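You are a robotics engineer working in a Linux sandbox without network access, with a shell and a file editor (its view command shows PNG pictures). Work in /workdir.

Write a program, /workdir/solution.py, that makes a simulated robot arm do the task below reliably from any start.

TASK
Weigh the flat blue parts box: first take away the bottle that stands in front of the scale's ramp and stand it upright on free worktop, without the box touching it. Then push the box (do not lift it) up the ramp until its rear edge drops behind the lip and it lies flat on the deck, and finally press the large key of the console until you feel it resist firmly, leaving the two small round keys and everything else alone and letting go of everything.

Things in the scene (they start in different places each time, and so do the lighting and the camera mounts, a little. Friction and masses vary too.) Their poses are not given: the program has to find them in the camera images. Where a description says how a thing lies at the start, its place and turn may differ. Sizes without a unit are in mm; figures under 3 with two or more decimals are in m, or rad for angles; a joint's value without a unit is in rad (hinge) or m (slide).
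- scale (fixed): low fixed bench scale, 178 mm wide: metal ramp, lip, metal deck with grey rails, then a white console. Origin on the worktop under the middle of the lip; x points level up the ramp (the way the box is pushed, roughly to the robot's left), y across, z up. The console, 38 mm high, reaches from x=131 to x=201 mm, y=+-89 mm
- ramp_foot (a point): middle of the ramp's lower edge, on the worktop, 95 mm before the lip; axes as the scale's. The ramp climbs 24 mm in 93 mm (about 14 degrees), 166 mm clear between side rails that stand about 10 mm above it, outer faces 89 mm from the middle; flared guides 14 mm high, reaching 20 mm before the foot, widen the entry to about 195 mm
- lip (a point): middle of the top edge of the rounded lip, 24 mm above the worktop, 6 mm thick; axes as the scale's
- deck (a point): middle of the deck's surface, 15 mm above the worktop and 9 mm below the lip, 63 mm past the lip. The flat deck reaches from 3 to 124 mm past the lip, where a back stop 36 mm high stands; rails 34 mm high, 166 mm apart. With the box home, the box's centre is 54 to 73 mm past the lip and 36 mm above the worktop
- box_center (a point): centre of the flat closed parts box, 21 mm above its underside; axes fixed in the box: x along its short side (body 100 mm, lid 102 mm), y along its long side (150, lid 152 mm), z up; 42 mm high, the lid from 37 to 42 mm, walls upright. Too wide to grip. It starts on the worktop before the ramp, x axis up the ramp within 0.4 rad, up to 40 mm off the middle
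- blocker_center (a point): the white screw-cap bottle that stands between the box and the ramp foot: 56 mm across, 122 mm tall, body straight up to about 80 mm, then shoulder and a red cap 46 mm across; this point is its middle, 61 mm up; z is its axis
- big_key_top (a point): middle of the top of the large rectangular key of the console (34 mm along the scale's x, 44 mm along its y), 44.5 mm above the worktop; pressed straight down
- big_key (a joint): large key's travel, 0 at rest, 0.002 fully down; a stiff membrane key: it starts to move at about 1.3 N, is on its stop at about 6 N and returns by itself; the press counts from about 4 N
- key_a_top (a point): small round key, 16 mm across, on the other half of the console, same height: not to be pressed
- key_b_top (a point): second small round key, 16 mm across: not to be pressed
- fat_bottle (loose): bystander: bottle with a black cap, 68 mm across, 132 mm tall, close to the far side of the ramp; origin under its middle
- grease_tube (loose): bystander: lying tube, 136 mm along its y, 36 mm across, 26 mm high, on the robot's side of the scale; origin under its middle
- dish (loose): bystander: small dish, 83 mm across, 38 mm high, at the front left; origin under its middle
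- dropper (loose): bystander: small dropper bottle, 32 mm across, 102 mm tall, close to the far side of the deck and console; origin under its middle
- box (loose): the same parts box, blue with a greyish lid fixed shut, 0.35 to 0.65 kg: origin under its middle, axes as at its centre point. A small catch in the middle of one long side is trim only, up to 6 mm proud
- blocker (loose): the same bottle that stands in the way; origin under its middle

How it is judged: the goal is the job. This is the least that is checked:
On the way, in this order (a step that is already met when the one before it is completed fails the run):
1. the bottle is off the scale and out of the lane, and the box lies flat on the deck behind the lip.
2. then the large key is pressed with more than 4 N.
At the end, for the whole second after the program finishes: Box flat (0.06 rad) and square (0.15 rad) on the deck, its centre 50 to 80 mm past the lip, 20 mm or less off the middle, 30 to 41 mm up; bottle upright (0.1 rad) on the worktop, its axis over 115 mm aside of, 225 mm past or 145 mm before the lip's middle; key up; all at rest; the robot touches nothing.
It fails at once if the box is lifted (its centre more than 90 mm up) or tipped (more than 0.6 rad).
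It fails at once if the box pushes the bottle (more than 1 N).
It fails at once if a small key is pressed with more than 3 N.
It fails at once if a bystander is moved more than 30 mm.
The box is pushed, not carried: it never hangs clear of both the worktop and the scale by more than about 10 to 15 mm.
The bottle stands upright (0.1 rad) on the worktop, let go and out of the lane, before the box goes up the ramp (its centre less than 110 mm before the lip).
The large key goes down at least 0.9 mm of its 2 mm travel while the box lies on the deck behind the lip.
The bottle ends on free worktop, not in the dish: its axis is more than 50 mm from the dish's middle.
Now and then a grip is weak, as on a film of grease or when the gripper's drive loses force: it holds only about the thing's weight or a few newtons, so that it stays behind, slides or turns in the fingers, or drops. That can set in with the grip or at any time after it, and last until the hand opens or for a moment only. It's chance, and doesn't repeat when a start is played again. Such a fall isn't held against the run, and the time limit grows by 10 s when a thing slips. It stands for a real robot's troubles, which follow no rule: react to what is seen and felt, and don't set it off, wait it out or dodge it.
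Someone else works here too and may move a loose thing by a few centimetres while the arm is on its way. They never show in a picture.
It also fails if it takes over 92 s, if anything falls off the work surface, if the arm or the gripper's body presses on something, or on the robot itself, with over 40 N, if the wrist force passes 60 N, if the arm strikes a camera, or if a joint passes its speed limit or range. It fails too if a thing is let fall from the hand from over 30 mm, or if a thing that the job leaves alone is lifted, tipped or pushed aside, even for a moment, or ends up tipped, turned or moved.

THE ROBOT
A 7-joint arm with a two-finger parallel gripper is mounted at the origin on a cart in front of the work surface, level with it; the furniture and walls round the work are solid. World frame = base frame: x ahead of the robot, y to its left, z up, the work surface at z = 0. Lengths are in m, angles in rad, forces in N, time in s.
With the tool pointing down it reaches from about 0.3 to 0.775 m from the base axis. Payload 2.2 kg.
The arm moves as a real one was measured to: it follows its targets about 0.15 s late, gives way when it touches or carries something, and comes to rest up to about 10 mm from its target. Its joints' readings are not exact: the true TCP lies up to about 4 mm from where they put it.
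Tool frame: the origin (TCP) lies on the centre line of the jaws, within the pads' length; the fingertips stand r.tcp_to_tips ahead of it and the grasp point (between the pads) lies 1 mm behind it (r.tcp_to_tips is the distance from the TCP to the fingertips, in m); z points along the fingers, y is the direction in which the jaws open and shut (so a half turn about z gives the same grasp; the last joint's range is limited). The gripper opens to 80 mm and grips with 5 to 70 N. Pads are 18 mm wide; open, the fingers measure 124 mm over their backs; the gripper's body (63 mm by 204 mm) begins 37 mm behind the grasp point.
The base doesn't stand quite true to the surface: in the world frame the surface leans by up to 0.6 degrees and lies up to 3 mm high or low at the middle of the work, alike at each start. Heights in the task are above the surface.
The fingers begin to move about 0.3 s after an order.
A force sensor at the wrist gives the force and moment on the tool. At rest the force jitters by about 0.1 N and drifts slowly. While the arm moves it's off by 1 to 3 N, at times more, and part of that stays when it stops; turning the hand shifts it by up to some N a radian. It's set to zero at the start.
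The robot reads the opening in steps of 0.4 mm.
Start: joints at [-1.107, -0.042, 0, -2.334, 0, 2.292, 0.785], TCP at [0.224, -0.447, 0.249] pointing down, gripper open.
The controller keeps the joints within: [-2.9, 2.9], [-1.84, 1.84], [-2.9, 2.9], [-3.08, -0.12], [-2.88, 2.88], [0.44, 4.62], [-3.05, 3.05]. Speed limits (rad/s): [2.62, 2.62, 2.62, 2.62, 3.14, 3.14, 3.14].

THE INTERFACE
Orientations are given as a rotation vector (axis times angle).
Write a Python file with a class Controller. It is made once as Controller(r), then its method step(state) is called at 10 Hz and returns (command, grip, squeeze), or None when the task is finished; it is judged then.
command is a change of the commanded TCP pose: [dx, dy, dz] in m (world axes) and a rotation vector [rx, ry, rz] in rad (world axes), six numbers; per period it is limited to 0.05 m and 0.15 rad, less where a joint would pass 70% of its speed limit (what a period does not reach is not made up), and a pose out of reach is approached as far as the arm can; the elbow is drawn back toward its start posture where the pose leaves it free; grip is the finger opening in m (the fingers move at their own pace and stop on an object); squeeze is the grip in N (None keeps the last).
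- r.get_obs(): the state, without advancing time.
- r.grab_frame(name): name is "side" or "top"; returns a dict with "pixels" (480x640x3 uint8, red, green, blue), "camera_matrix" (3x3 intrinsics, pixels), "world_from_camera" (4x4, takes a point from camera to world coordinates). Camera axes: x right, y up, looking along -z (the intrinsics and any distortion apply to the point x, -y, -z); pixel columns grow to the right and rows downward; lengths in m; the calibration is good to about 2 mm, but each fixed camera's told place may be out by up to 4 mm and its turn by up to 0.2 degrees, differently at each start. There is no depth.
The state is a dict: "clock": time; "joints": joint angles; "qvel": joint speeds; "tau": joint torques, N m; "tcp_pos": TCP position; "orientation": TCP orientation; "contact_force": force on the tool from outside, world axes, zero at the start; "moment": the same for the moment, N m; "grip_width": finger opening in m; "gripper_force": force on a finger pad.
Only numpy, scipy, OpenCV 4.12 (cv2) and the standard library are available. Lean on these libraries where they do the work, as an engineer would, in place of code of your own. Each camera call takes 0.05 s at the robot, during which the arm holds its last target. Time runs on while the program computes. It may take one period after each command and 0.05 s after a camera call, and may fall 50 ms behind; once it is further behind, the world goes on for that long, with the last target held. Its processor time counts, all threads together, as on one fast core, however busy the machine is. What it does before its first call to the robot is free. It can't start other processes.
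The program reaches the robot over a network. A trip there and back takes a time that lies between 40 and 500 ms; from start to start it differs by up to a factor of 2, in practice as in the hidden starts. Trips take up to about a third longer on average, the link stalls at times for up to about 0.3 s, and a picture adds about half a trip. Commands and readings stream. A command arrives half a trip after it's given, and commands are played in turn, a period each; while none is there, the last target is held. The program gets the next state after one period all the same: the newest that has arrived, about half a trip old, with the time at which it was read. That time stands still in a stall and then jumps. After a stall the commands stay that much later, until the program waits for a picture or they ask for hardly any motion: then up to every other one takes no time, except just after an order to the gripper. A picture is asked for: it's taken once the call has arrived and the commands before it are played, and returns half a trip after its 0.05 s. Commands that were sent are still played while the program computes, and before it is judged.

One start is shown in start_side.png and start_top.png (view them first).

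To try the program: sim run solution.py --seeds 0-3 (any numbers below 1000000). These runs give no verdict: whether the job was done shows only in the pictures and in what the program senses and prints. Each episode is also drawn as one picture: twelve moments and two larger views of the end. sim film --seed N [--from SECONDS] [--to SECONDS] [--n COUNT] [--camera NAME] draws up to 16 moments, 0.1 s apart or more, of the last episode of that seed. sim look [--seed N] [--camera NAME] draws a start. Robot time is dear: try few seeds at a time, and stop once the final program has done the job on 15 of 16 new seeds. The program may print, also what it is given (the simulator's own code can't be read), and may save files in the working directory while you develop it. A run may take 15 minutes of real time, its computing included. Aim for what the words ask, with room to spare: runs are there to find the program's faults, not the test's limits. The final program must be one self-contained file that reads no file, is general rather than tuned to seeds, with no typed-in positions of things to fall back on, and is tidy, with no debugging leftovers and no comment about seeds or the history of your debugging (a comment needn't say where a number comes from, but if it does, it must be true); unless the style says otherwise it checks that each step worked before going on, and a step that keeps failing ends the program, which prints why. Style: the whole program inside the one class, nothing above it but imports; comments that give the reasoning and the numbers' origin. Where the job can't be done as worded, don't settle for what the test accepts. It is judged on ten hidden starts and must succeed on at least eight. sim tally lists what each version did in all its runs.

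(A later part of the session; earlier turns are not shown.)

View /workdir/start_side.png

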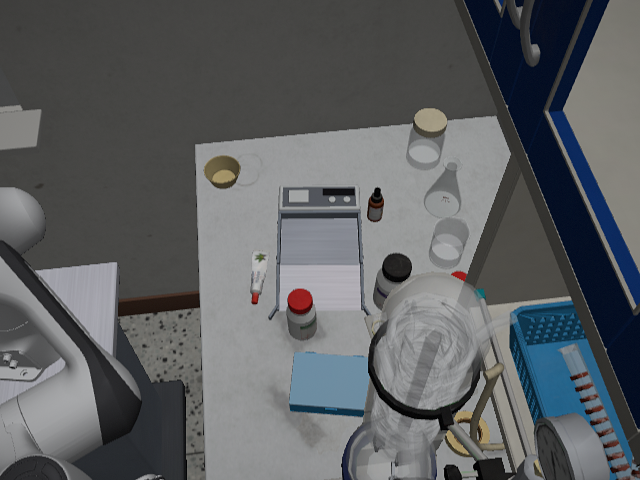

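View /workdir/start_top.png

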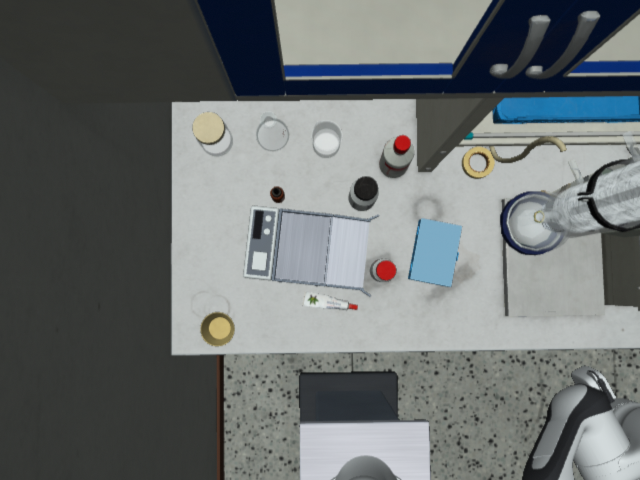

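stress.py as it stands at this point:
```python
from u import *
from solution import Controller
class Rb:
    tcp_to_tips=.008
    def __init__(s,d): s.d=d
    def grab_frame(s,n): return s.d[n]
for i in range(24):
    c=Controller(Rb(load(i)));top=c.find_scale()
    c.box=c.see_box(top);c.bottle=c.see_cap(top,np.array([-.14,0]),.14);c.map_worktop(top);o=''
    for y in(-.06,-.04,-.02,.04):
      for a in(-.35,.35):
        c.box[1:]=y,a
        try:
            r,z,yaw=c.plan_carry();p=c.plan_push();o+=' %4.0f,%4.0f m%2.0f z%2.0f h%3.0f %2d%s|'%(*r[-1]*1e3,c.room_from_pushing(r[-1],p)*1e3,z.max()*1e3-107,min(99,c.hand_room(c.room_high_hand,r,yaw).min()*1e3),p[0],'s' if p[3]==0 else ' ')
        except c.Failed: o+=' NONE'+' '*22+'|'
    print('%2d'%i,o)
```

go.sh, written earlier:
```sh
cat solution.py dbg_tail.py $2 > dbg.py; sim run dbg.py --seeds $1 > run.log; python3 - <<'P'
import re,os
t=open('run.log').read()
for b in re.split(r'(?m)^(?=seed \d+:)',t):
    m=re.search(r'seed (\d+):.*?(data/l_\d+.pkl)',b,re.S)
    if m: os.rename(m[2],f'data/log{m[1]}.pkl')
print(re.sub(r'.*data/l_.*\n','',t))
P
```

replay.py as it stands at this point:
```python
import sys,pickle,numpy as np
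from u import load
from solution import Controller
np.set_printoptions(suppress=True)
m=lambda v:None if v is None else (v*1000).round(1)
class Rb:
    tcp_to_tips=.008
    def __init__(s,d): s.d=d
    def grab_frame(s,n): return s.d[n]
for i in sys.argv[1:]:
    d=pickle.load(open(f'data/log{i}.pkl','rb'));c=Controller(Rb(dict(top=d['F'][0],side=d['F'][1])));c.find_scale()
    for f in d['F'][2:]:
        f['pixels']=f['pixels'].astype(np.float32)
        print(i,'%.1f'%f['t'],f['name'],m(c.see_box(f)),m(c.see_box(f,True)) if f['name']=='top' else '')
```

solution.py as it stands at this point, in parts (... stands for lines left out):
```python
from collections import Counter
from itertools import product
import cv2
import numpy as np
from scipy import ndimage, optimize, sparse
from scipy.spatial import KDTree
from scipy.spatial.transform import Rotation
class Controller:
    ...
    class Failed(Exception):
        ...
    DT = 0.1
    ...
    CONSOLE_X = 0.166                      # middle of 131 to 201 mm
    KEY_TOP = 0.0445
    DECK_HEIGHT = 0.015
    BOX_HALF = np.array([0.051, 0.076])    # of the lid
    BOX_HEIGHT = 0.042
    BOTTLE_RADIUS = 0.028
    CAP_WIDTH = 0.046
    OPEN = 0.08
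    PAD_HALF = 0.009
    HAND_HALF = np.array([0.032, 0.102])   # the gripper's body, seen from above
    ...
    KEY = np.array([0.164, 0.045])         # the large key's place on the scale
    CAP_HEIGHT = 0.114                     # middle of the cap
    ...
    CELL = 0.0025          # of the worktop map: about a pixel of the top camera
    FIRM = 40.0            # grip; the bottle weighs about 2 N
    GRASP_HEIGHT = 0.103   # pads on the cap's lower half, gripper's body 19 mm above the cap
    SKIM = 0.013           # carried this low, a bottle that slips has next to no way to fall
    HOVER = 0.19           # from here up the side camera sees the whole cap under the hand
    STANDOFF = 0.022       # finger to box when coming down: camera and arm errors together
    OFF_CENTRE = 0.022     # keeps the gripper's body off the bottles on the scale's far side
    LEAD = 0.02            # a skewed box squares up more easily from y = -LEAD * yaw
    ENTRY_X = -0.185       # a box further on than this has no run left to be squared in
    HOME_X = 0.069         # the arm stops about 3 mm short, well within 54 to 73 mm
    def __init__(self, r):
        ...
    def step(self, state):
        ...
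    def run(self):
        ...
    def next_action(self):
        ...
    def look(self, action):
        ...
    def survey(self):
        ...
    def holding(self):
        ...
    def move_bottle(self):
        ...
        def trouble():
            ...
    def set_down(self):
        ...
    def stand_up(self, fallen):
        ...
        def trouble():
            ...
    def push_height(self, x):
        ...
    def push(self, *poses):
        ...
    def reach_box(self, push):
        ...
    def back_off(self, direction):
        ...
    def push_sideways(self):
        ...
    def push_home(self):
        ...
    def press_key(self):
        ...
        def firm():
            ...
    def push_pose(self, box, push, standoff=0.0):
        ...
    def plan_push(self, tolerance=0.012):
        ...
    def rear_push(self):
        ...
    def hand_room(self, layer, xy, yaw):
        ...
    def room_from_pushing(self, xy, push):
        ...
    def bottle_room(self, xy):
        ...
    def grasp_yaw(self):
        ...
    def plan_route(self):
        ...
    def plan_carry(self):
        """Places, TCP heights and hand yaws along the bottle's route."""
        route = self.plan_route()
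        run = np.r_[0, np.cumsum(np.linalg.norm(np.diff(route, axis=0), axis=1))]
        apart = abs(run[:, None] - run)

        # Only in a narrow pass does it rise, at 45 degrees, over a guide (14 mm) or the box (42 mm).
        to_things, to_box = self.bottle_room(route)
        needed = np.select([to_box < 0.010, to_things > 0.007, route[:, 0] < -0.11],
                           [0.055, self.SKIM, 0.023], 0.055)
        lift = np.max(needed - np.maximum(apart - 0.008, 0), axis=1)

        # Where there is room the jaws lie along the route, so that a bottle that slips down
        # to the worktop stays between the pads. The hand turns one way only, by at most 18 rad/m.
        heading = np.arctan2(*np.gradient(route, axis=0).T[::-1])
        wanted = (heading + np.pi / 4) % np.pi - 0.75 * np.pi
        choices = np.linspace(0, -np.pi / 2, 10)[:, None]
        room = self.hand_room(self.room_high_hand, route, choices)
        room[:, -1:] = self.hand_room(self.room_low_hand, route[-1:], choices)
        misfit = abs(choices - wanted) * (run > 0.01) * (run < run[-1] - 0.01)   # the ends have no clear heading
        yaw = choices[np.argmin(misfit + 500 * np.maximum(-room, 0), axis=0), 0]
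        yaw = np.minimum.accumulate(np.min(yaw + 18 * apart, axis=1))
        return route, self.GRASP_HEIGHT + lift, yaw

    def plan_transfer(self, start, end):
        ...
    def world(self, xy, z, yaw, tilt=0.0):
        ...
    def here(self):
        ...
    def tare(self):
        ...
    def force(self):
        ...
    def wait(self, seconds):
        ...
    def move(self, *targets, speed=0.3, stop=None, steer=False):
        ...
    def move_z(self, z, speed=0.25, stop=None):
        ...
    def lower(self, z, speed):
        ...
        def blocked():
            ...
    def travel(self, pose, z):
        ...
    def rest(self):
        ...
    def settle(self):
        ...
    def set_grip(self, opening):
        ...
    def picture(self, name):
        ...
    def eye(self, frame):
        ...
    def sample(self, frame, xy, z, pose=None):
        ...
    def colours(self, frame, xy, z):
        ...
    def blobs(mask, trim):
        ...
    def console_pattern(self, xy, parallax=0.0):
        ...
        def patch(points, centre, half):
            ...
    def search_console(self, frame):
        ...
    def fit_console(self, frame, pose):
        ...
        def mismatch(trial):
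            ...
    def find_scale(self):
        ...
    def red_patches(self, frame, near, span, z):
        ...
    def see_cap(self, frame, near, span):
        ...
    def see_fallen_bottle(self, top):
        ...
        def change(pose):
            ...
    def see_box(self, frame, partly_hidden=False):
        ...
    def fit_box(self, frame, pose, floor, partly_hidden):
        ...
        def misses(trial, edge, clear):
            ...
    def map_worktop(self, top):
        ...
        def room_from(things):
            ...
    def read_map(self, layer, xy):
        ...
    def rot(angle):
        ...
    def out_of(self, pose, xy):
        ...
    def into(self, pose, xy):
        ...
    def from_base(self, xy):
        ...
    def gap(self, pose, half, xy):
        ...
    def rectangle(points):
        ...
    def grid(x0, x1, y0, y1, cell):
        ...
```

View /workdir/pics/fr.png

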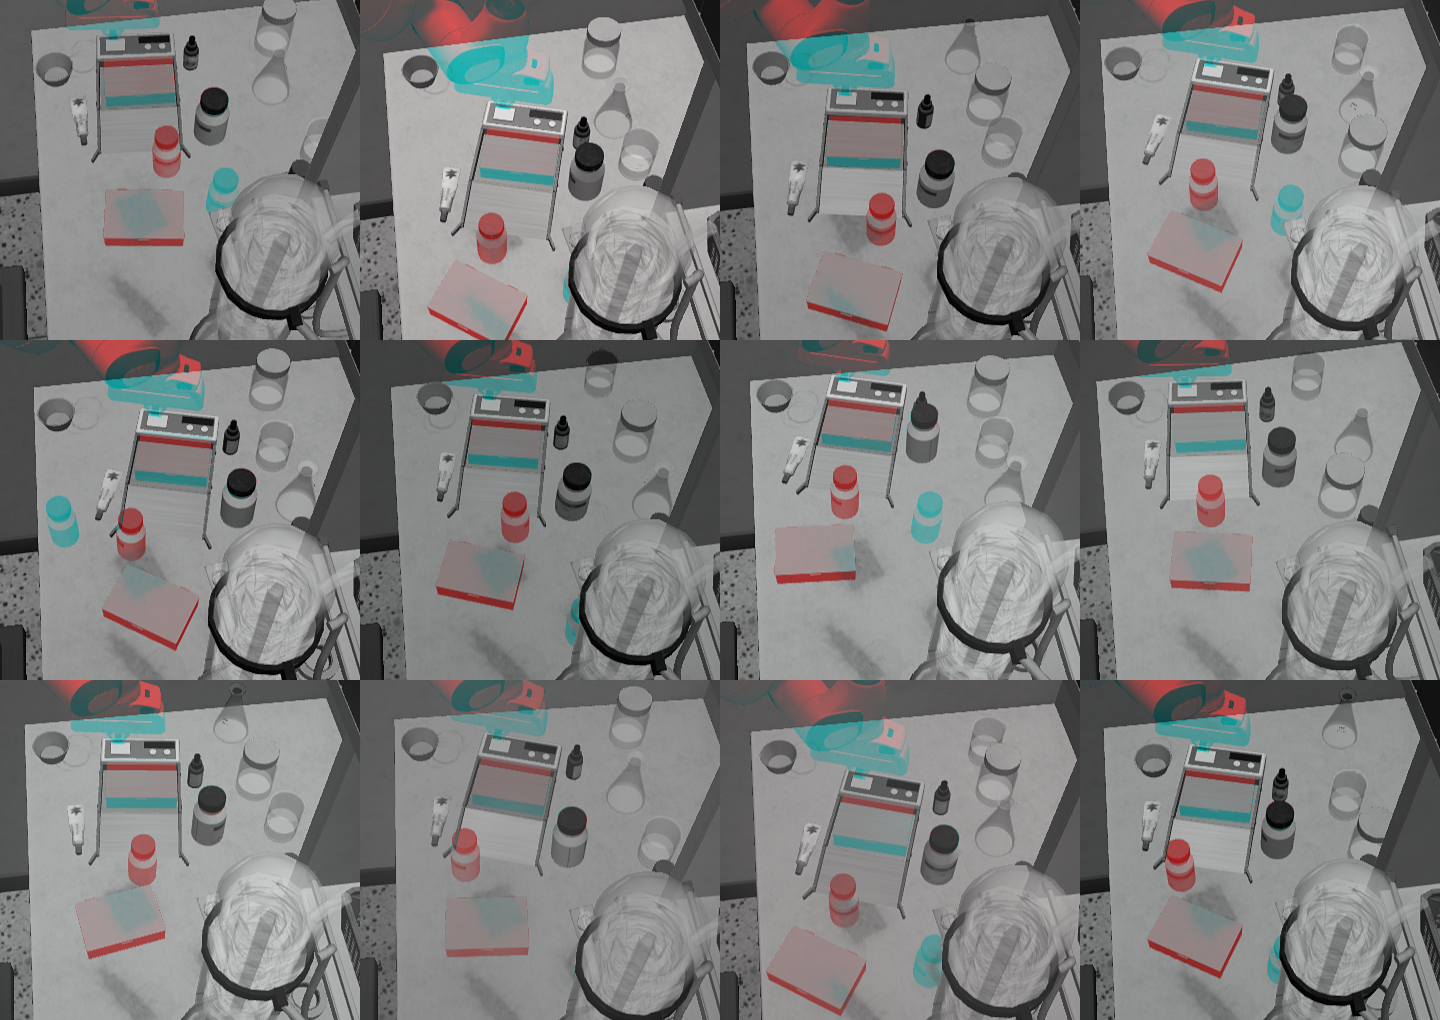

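```bash
cd /workdir; python3 - <<'E'
s=open('solution.py').read()
a="        misfit = abs(choices"
s=s.replace(a,"        room = np.minimum.accumulate(room[::-1])[::-1]   # the rest of the turn must be free too\n"+a)
open('solution.py','w').write(s)
E
python3 stress.py | grep -c 'NONE\|h-[23][0-9]'
cat > audit.py <<'E'
import sys,pickle,numpy as np
from scipy import ndimage as ni
from solution import Controller
class Rb:
    tcp_to_tips=.008
    def __init__(s,d): s.d=d
    def grab_frame(s,n): return s.d[n]
np.set_printoptions(suppress=True)
for i in sys.argv[1:]:
    d=pickle.load(open(f'data/log{i}.pkl','rb'));L=d['L']
    F=np.array([l[0]['contact_force'] for l in L]);t=np.array([l[0]['clock'] for l in L]);z=np.array([l[0]['tcp_pos'][2] for l in L]);gf=np.array([l[0]['gripper_force'] for l in L])
    D=np.linalg.norm(F-ni.median_filter(F,(41,1)),axis=1);free=(z>.068)&(gf<3);k=np.argmax(D*free)
    c=Controller(Rb(dict(top=d['F'][0],side=d['F'][1])));top=c.find_scale()
    P=c.into(c.scale,np.array([l[0]['tcp_pos'][:2] for l in L]));r=(P[:,0]>-.13)&(P[:,0]<.05)&(z<.098)&(abs(P[:,1])<.05)
    print(i,'free max %.1f at %.1f'%(D[k],t[k]),'held %.1f'%D[gf>20].max(),'min y on ramp %.0f'%(P[r,1].min()*1e3),'start',(c.see_box(top)*1e3).round(),(c.see_cap(top,np.array([-.095,0]),.18)*1e3).round())
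E
python3 audit.py $(seq 24 31)
cat > t_moved.py <<'E'
_B2=Controller
class Controller(_B2):
    def map_worktop(s,t):
        super().map_worktop(t); s.bottle=s.bottle+[-.03,.02]; s.box=s.box+[.02,-.03,.1]
    def move_bottle(s):
        o=yield from super().move_bottle(); s.box=s.box+[.03,-.02,0]; return o
E
(bash go.sh 13 t_steer.py; bash go.sh 15 t_drop.py;  bash go.sh 20 t_drop.py; bash go.sh 19 t_moved.py; bash go.sh 9;bash go.sh 20)| grep -v 'printed\|drawn\|^$\|1 run'
```

```text
0
24 free max 4.4 at 18.4 held 5.7 min y on ramp 17 start [-252.   11. -298.] [-130.   37.]
25 free max 3.5 at 2.1 held 3.9 min y on ramp 17 start [-259.  -15.  199.] [-138.  -27.]
26 free max 5.1 at 37.9 held 6.0 min y on ramp 17 start [-248.   12. -243.] [-132.  -34.]
27 free max 4.2 at 2.0 held 5.4 min y on ramp 17 start [-247.   27. -212.] [-135.   48.]
28 free max 3.7 at 2.8 held 4.1 min y on ramp 16 start [-261.   -5.  309.] [-136.   36.]
29 free max 4.4 at 1.2 held 7.9 min y on ramp 17 start [-257.  -26.  -89.] [-135.  -25.]
30 free max 5.7 at 45.1 held 5.5 min y on ramp 17 start [-247.   34. -283.] [-133.   15.]
31 free max 4.0 at 16.5 held 8.1 min y on ramp 16 start [-251.  -24. -238.] [-135.  -19.]
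seed 13: ran (66.25 s, 0.49 s of it while the program computed)
  peaks (forces smoothed over 0.04 s; joint_speed as a share of its limit): {'wrist_N': 11.19, 'joint_speed': 0.44}
    3.2 look move_bottle True box [-259.5   38.9 -353.6] bottle [-135.7   57.2]
       carry to [ 35. 220.] max z 116.0
    3.2-17.0 move_bottle True
    19.1 look push_sideways True box [-259.7   39.  -355.6] bottle [ 29.2 220.6]
       push (np.float64(1.0), 0.0, -1.5707963267948966, 0.05)
    27.5 look push_home True box [-262.4  -39.4 -381.4] bottle [ 29.2 220.6]
    30.9 look push_sideways False box [-262.4  -39.4 -381.4] bottle [ 29.2 220.6]
    30.9-33.7 survey None
    36.0 look push_sideways False box [-262.4  -39.3 -382.2] bottle [ 29.2 220.6]
       push (np.float64(-1.0), 0.0, -1.5707963267948966, 0.05)
    36.0-40.2 push_sideways True
    43.3 look push_home True box [-259.9    4.9 -380.7] bottle [ 29.2 220.6]
       partial [-170.7   -3.4  -21.1] tcp [-233.1   -0.7]
    43.3-56.6 push_home True
    58.9 look press_key True box [69.3  2.7 15.1] bottle [ 27.5 218.9]
    58.9-64.9 press_key True
    Done: bottle aside, box on the deck, key pressed
seed 15: ran (19.79 s, 0.36 s of it while the program computed)
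  peaks (forces smoothed over 0.04 s; joint_speed as a share of its limit): {'wrist_N': 12.93, 'joint_speed': 0.38}
    3.0 look move_bottle True box [-252.1  -17.  -113.9] bottle [-137.2   55.9]
       carry to [ 65. 215.] max z 116.0
    3.0-13.7 move_bottle False
    move_bottle did not work; looking again
    13.7-15.8 survey None
    18.2 look push_sideways False box [-252.   -17.5 -116.8] bottle [-125.8  177. ]
    Stopped: test end
seed 20: ran (16.42 s, 0.45 s of it while the program computed)
  peaks (forces smoothed over 0.04 s; joint_speed as a share of its limit): {'wrist_N': 3.25, 'joint_speed': 0.3}
    3.1 look move_bottle True box [-253.2  -21.9  334.6] bottle [-131.9   -5.7]
       carry to [-130. -185.] max z 158.0
    3.1-12.6 move_bottle False
    move_bottle did not work; looking again
    14.9 see_fallen_bottle top [-244.6 -210.2 4086.7] | tcp [-356.3  100.3]
    the bottle has fallen over; standing it up
    Stopped: the fallen bottle lies where the hand has no room to take it
seed 19: ran (51.28 s, 0.38 s of it while the program computed)
  peaks (forces smoothed over 0.04 s; joint_speed as a share of its limit): {'wrist_N': 10.0, 'joint_speed': 0.43}
    3.1 look move_bottle True box [-255.5   22.7   21.1] bottle [-136.7   49.9]
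       carry to [-240. -165.] max z 116.0
    3.1-16.0 move_bottle True
       partial [-256.2   24.7   25.9] tcp [-306.3    8.2]
    18.1 look push_home True box [-256.2   24.7   25.9] bottle [-236.4 -168.1]
    21.6 look push_sideways True box [-254.9   24.5   16.1] bottle [-236.5 -168.1]
    21.6-25.8 push_sideways True
    28.9 look push_home True box [-252.6   -0.4   26.4] bottle [-236.4 -168.1]
       partial [-169.2    2.     9.9] tcp [-234.     3.4]
    28.9-42.0 push_home True
    44.3 look press_key True box [69.5  4.   9.9] bottle [-236.4 -168.1]
    44.3-49.9 press_key True
    Done: bottle aside, box on the deck, key pressed
seed 9: ran (48.83 s, 0.35 s of it while the program computed)
  peaks (forces smoothed over 0.04 s; joint_speed as a share of its limit): {'wrist_N': 11.04, 'joint_speed': 0.45}
    3.1 look move_bottle True box [-250.3   35.1  293.3] bottle [-139.4   -8.1]
       carry to [-325. -160.] max z 116.0
    3.1-15.9 move_bottle True
    18.4 look push_sideways True box [-250.3   37.   285.7] bottle [-325.8 -159.9]
    18.4-23.0 push_sideways True
       partial [-247.6   -5.2  288.4] tcp [-333.1   -4.6]
    26.1 look push_home True box [-247.6   -5.2  288.4] bottle [-325.7 -159.8]
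       partial [-172.     4.2   14.9] tcp [-234.7   21.3]
    26.1-39.1 push_home True
    41.4 look press_key True box [66.7 -3.7  5.2] bottle [-325.7 -159.8]
    41.4-47.5 press_key True
    Done: bottle aside, box on the deck, key pressed
seed 20: ran (47.28 s, 0.55 s of it while the program computed)
  peaks (forces smoothed over 0.04 s; joint_speed as a share of its limit): {'wrist_N': 11.14, 'joint_speed': 0.51}
    3.3 look move_bottle True box [-253.2  -22.   337.1] bottle [-131.9   -5.7]
       carry to [-135. -185.] max z 158.0
    3.3-15.8 move_bottle True
    17.6 look push_sideways True box [-253.2  -21.9  336.8] bottle [-141.8 -189.2]
    17.6-21.2 push_sideways True
    24.4 look push_home True box [-254.7   -8.7  319.2] bottle [-141.8 -189.3]
       partial [-179.3    3.    17.7] tcp [-235.5   21.2]
    24.4-37.7 push_home True
    40.0 look press_key True box [66.3 -3.2  4.8] bottle [-141.9 -189.2]
    40.0-45.9 press_key True
    Done: bottle aside, box on the deck, key pressed
```

```bash
cd /workdir; sim run solution.py --seeds 1000-1015 > final.log; grep -v 'printed\|drawn' final.log; sim tally | tail -2; python3 - <<'E'
import re,cv2,numpy as np
ims=[]
for s,f in re.findall(r'seed (\d+) drawn, picture: (\S+)',open('final.log').read()):
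    im=cv2.imread(f)[675:];v=np.hstack([im[90:330,160:480],im[110:350,770:1050]]);cv2.putText(v,s,(5,20),0,.6,(0,0,255),2);ims.append(v)
for k in (0,1): cv2.imwrite(f'pics/end{k}.png',cv2.resize(np.vstack([np.hstack(ims[j:j+2]) for j in range(8*k,8*k+8,2)]),None,fx=1.4,fy=1.4,interpolation=cv2.INTER_CUBIC))
E
```

View /workdir/pics/end0.png

View /workdir/pics/end1.png

```text
seed 1000: ran (40.87 s, 0.41 s of it while the program computed)
  peaks (forces smoothed over 0.04 s; joint_speed as a share of its limit): {'wrist_N': 12.96, 'joint_speed': 0.46}
    Done: bottle aside, box on the deck, key pressed
seed 1001: stopped at 21.09 s: the arm or the gripper's body pressed on something with over 40 N (arm wrist2 on evaporator_c37) (21.09 s, 0.37 s of it while the program computed)
  peaks (forces smoothed over 0.04 s; joint_speed as a share of its limit): {'wrist_N': 5.61, 'joint_speed': 0.42}
seed 1002: ran (40.06 s, 0.36 s of it while the program computed)
  peaks (forces smoothed over 0.04 s; joint_speed as a share of its limit): {'wrist_N': 10.84, 'joint_speed': 0.4}
    Done: bottle aside, box on the deck, key pressed
seed 1003: ran (47.81 s, 0.39 s of it while the program computed)
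  peaks (forces smoothed over 0.04 s; joint_speed as a share of its limit): {'wrist_N': 9.87, 'joint_speed': 0.5}
    Done: bottle aside, box on the deck, key pressed
seed 1004: ran (47.03 s, 0.3 s of it while the program computed)
  peaks (forces smoothed over 0.04 s; joint_speed as a share of its limit): {'wrist_N': 11.08, 'joint_speed': 0.42}
    Done: bottle aside, box on the deck, key pressed
seed 1005: ran (53.48 s, 0.63 s of it while the program computed)
  peaks (forces smoothed over 0.04 s; joint_speed as a share of its limit): {'wrist_N': 9.96, 'joint_speed': 0.41}
    Done: bottle aside, box on the deck, key pressed
seed 1006: ran (40.28 s, 0.46 s of it while the program computed)
  peaks (forces smoothed over 0.04 s; joint_speed as a share of its limit): {'wrist_N': 12.28, 'joint_speed': 0.4}
    Done: bottle aside, box on the deck, key pressed
seed 1007: ran (56.49 s, 0.46 s of it while the program computed)
  peaks (forces smoothed over 0.04 s; joint_speed as a share of its limit): {'wrist_N': 11.13, 'joint_speed': 0.44}
    move_bottle did not work; looking again
    Done: bottle aside, box on the deck, key pressed
seed 1008: ran (56.42 s, 0.44 s of it while the program computed)
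  peaks (forces smoothed over 0.04 s; joint_speed as a share of its limit): {'wrist_N': 12.31, 'joint_speed': 0.44}
    move_bottle did not work; looking again
    Done: bottle aside, box on the deck, key pressed
seed 1009: ran (45.83 s, 0.39 s of it while the program computed)
  peaks (forces smoothed over 0.04 s; joint_speed as a share of its limit): {'wrist_N': 12.17, 'joint_speed': 0.43}
    Done: bottle aside, box on the deck, key pressed
seed 1010: ran (54.72 s, 0.42 s of it while the program computed)
  peaks (forces smoothed over 0.04 s; joint_speed as a share of its limit): {'wrist_N': 11.18, 'joint_speed': 0.47}
    push_home did not work; looking again
    Done: bottle aside, box on the deck, key pressed
seed 1011: ran (40.77 s, 0.49 s of it while the program computed)
  peaks (forces smoothed over 0.04 s; joint_speed as a share of its limit): {'wrist_N': 10.52, 'joint_speed': 0.44}
    Done: bottle aside, box on the deck, key pressed
seed 1012: ran (46.96 s, 0.35 s of it while the program computed)
  peaks (forces smoothed over 0.04 s; joint_speed as a share of its limit): {'wrist_N': 9.83, 'joint_speed': 0.44}
    Done: bottle aside, box on the deck, key pressed
seed 1013: ran (43.98 s, 0.36 s of it while the program computed)
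  peaks (forces smoothed over 0.04 s; joint_speed as a share of its limit): {'wrist_N': 9.96, 'joint_speed': 0.53}
    Done: bottle aside, box on the deck, key pressed
seed 1014: ran (42.79 s, 0.62 s of it while the program computed)
  peaks (forces smoothed over 0.04 s; joint_speed as a share of its limit): {'wrist_N': 11.31, 'joint_speed': 0.43}
    Done: bottle aside, box on the deck, key pressed
seed 1015: ran (46.64 s, 0.38 s of it while the program computed)
  peaks (forces smoothed over 0.04 s; joint_speed as a share of its limit): {'wrist_N': 10.99, 'joint_speed': 0.43}
    Done: bottle aside, box on the deck, key pressed
16 run
version 19, dbg.py: 2 runs, on seeds 9,20; peak wrist force 11 N, highest fall 0 mm, largest shift of a thing to be left alone 0 mm
version 20, solution.py as it stands: 16 runs, on seeds 1000-1015; peak wrist force 13 N, highest fall 1 mm, largest shift of a thing to be left alone 1 mm
```

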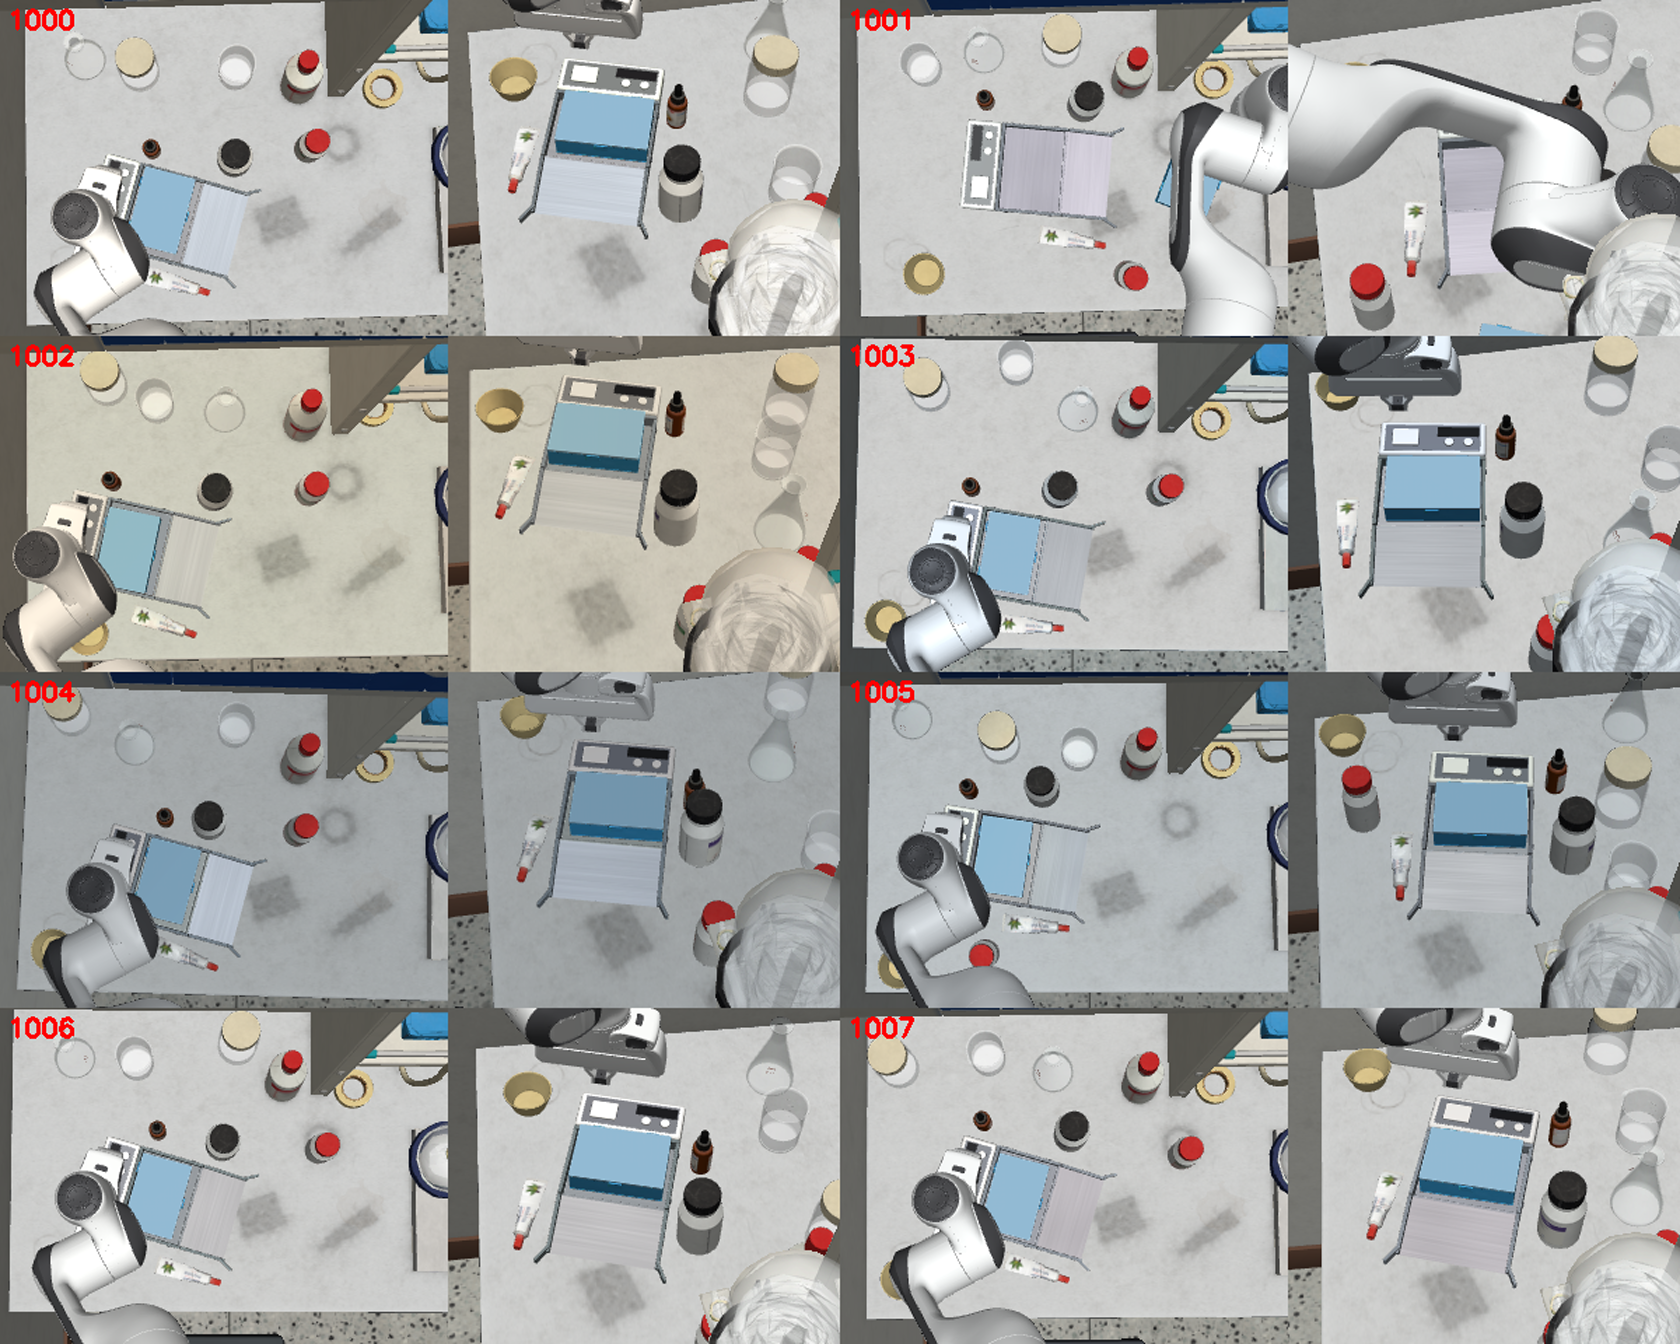

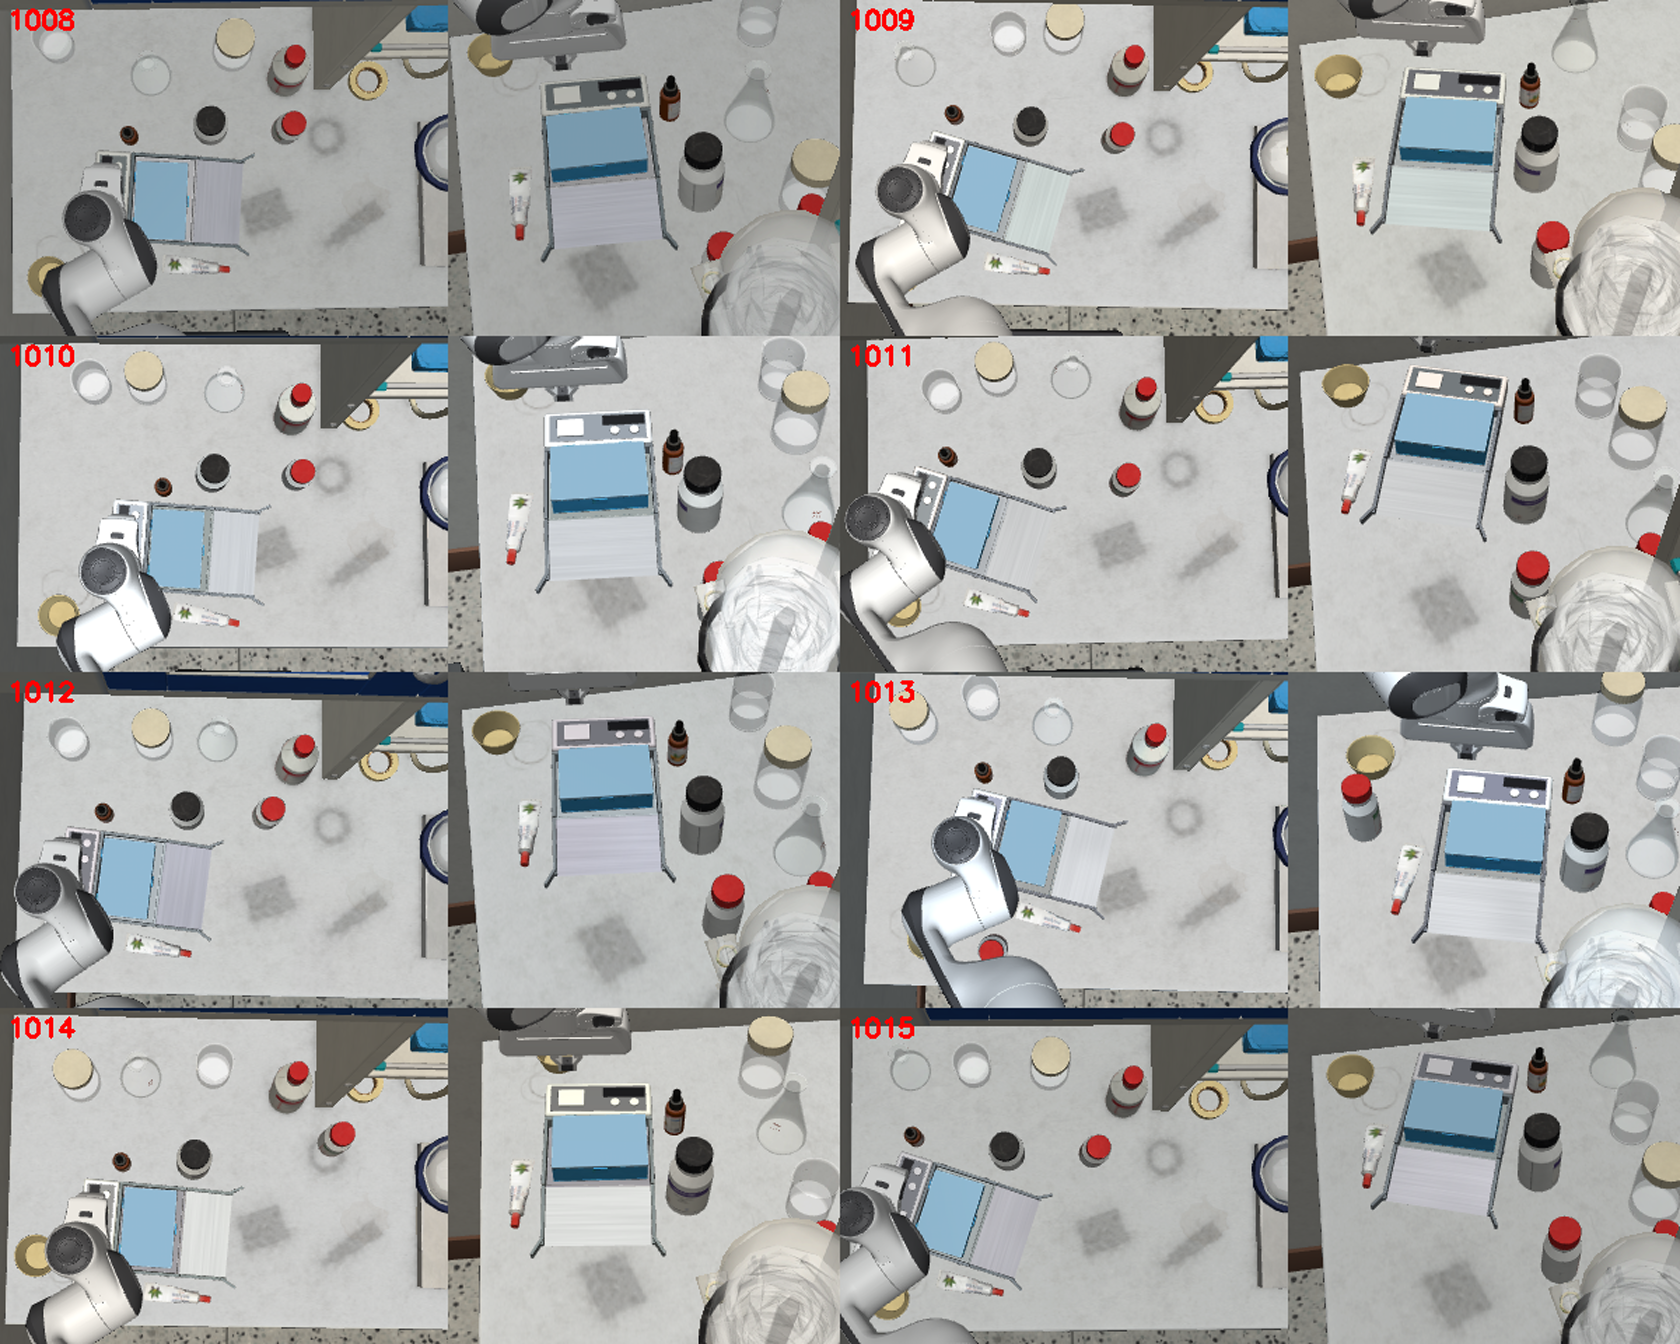

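```bash
cd /workdir; a=$(sim film --seed 1001 --from 17.5 --to 21.05 --n 8 --camera side|cut -d' ' -f2); b=$(sim film --seed 1007 --from 6.5 --to 14 --n 8 --camera side|cut -d' ' -f2); c=$(sim film --seed 1008 --from 6.5 --to 14 --n 8 --camera side|cut -d' ' -f2); d=$(sim film --seed 1010 --from 17 --to 38 --n 8 --camera top|cut -d' ' -f2); python3 -c "
import cv2,numpy as np
cv2.imwrite('pics/fr.png',np.vstack([cv2.imread(f) for f in '$a $b $c $d'.split()]))"; grep -n -i 'seed\|open(\|pickle' solution.py
```

View /workdir/pics/fr.png

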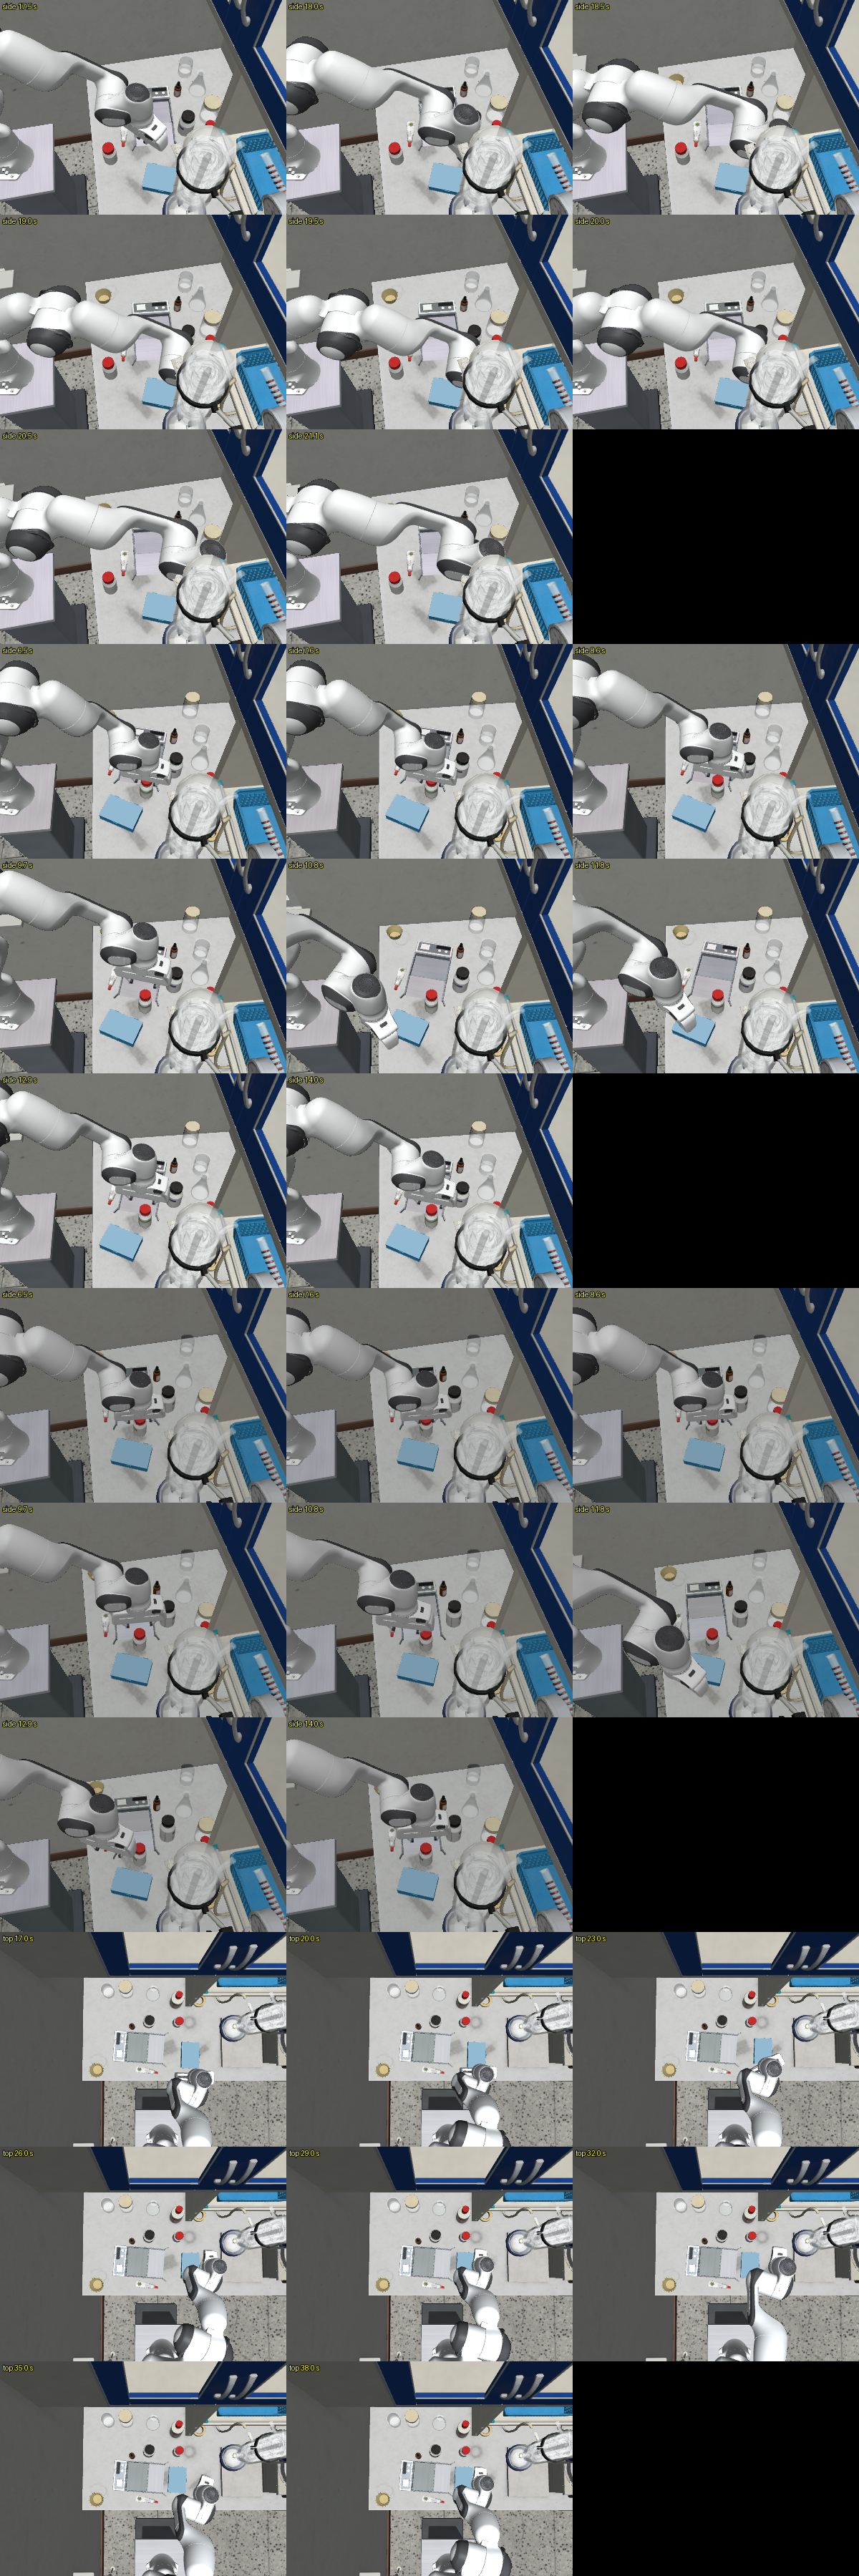

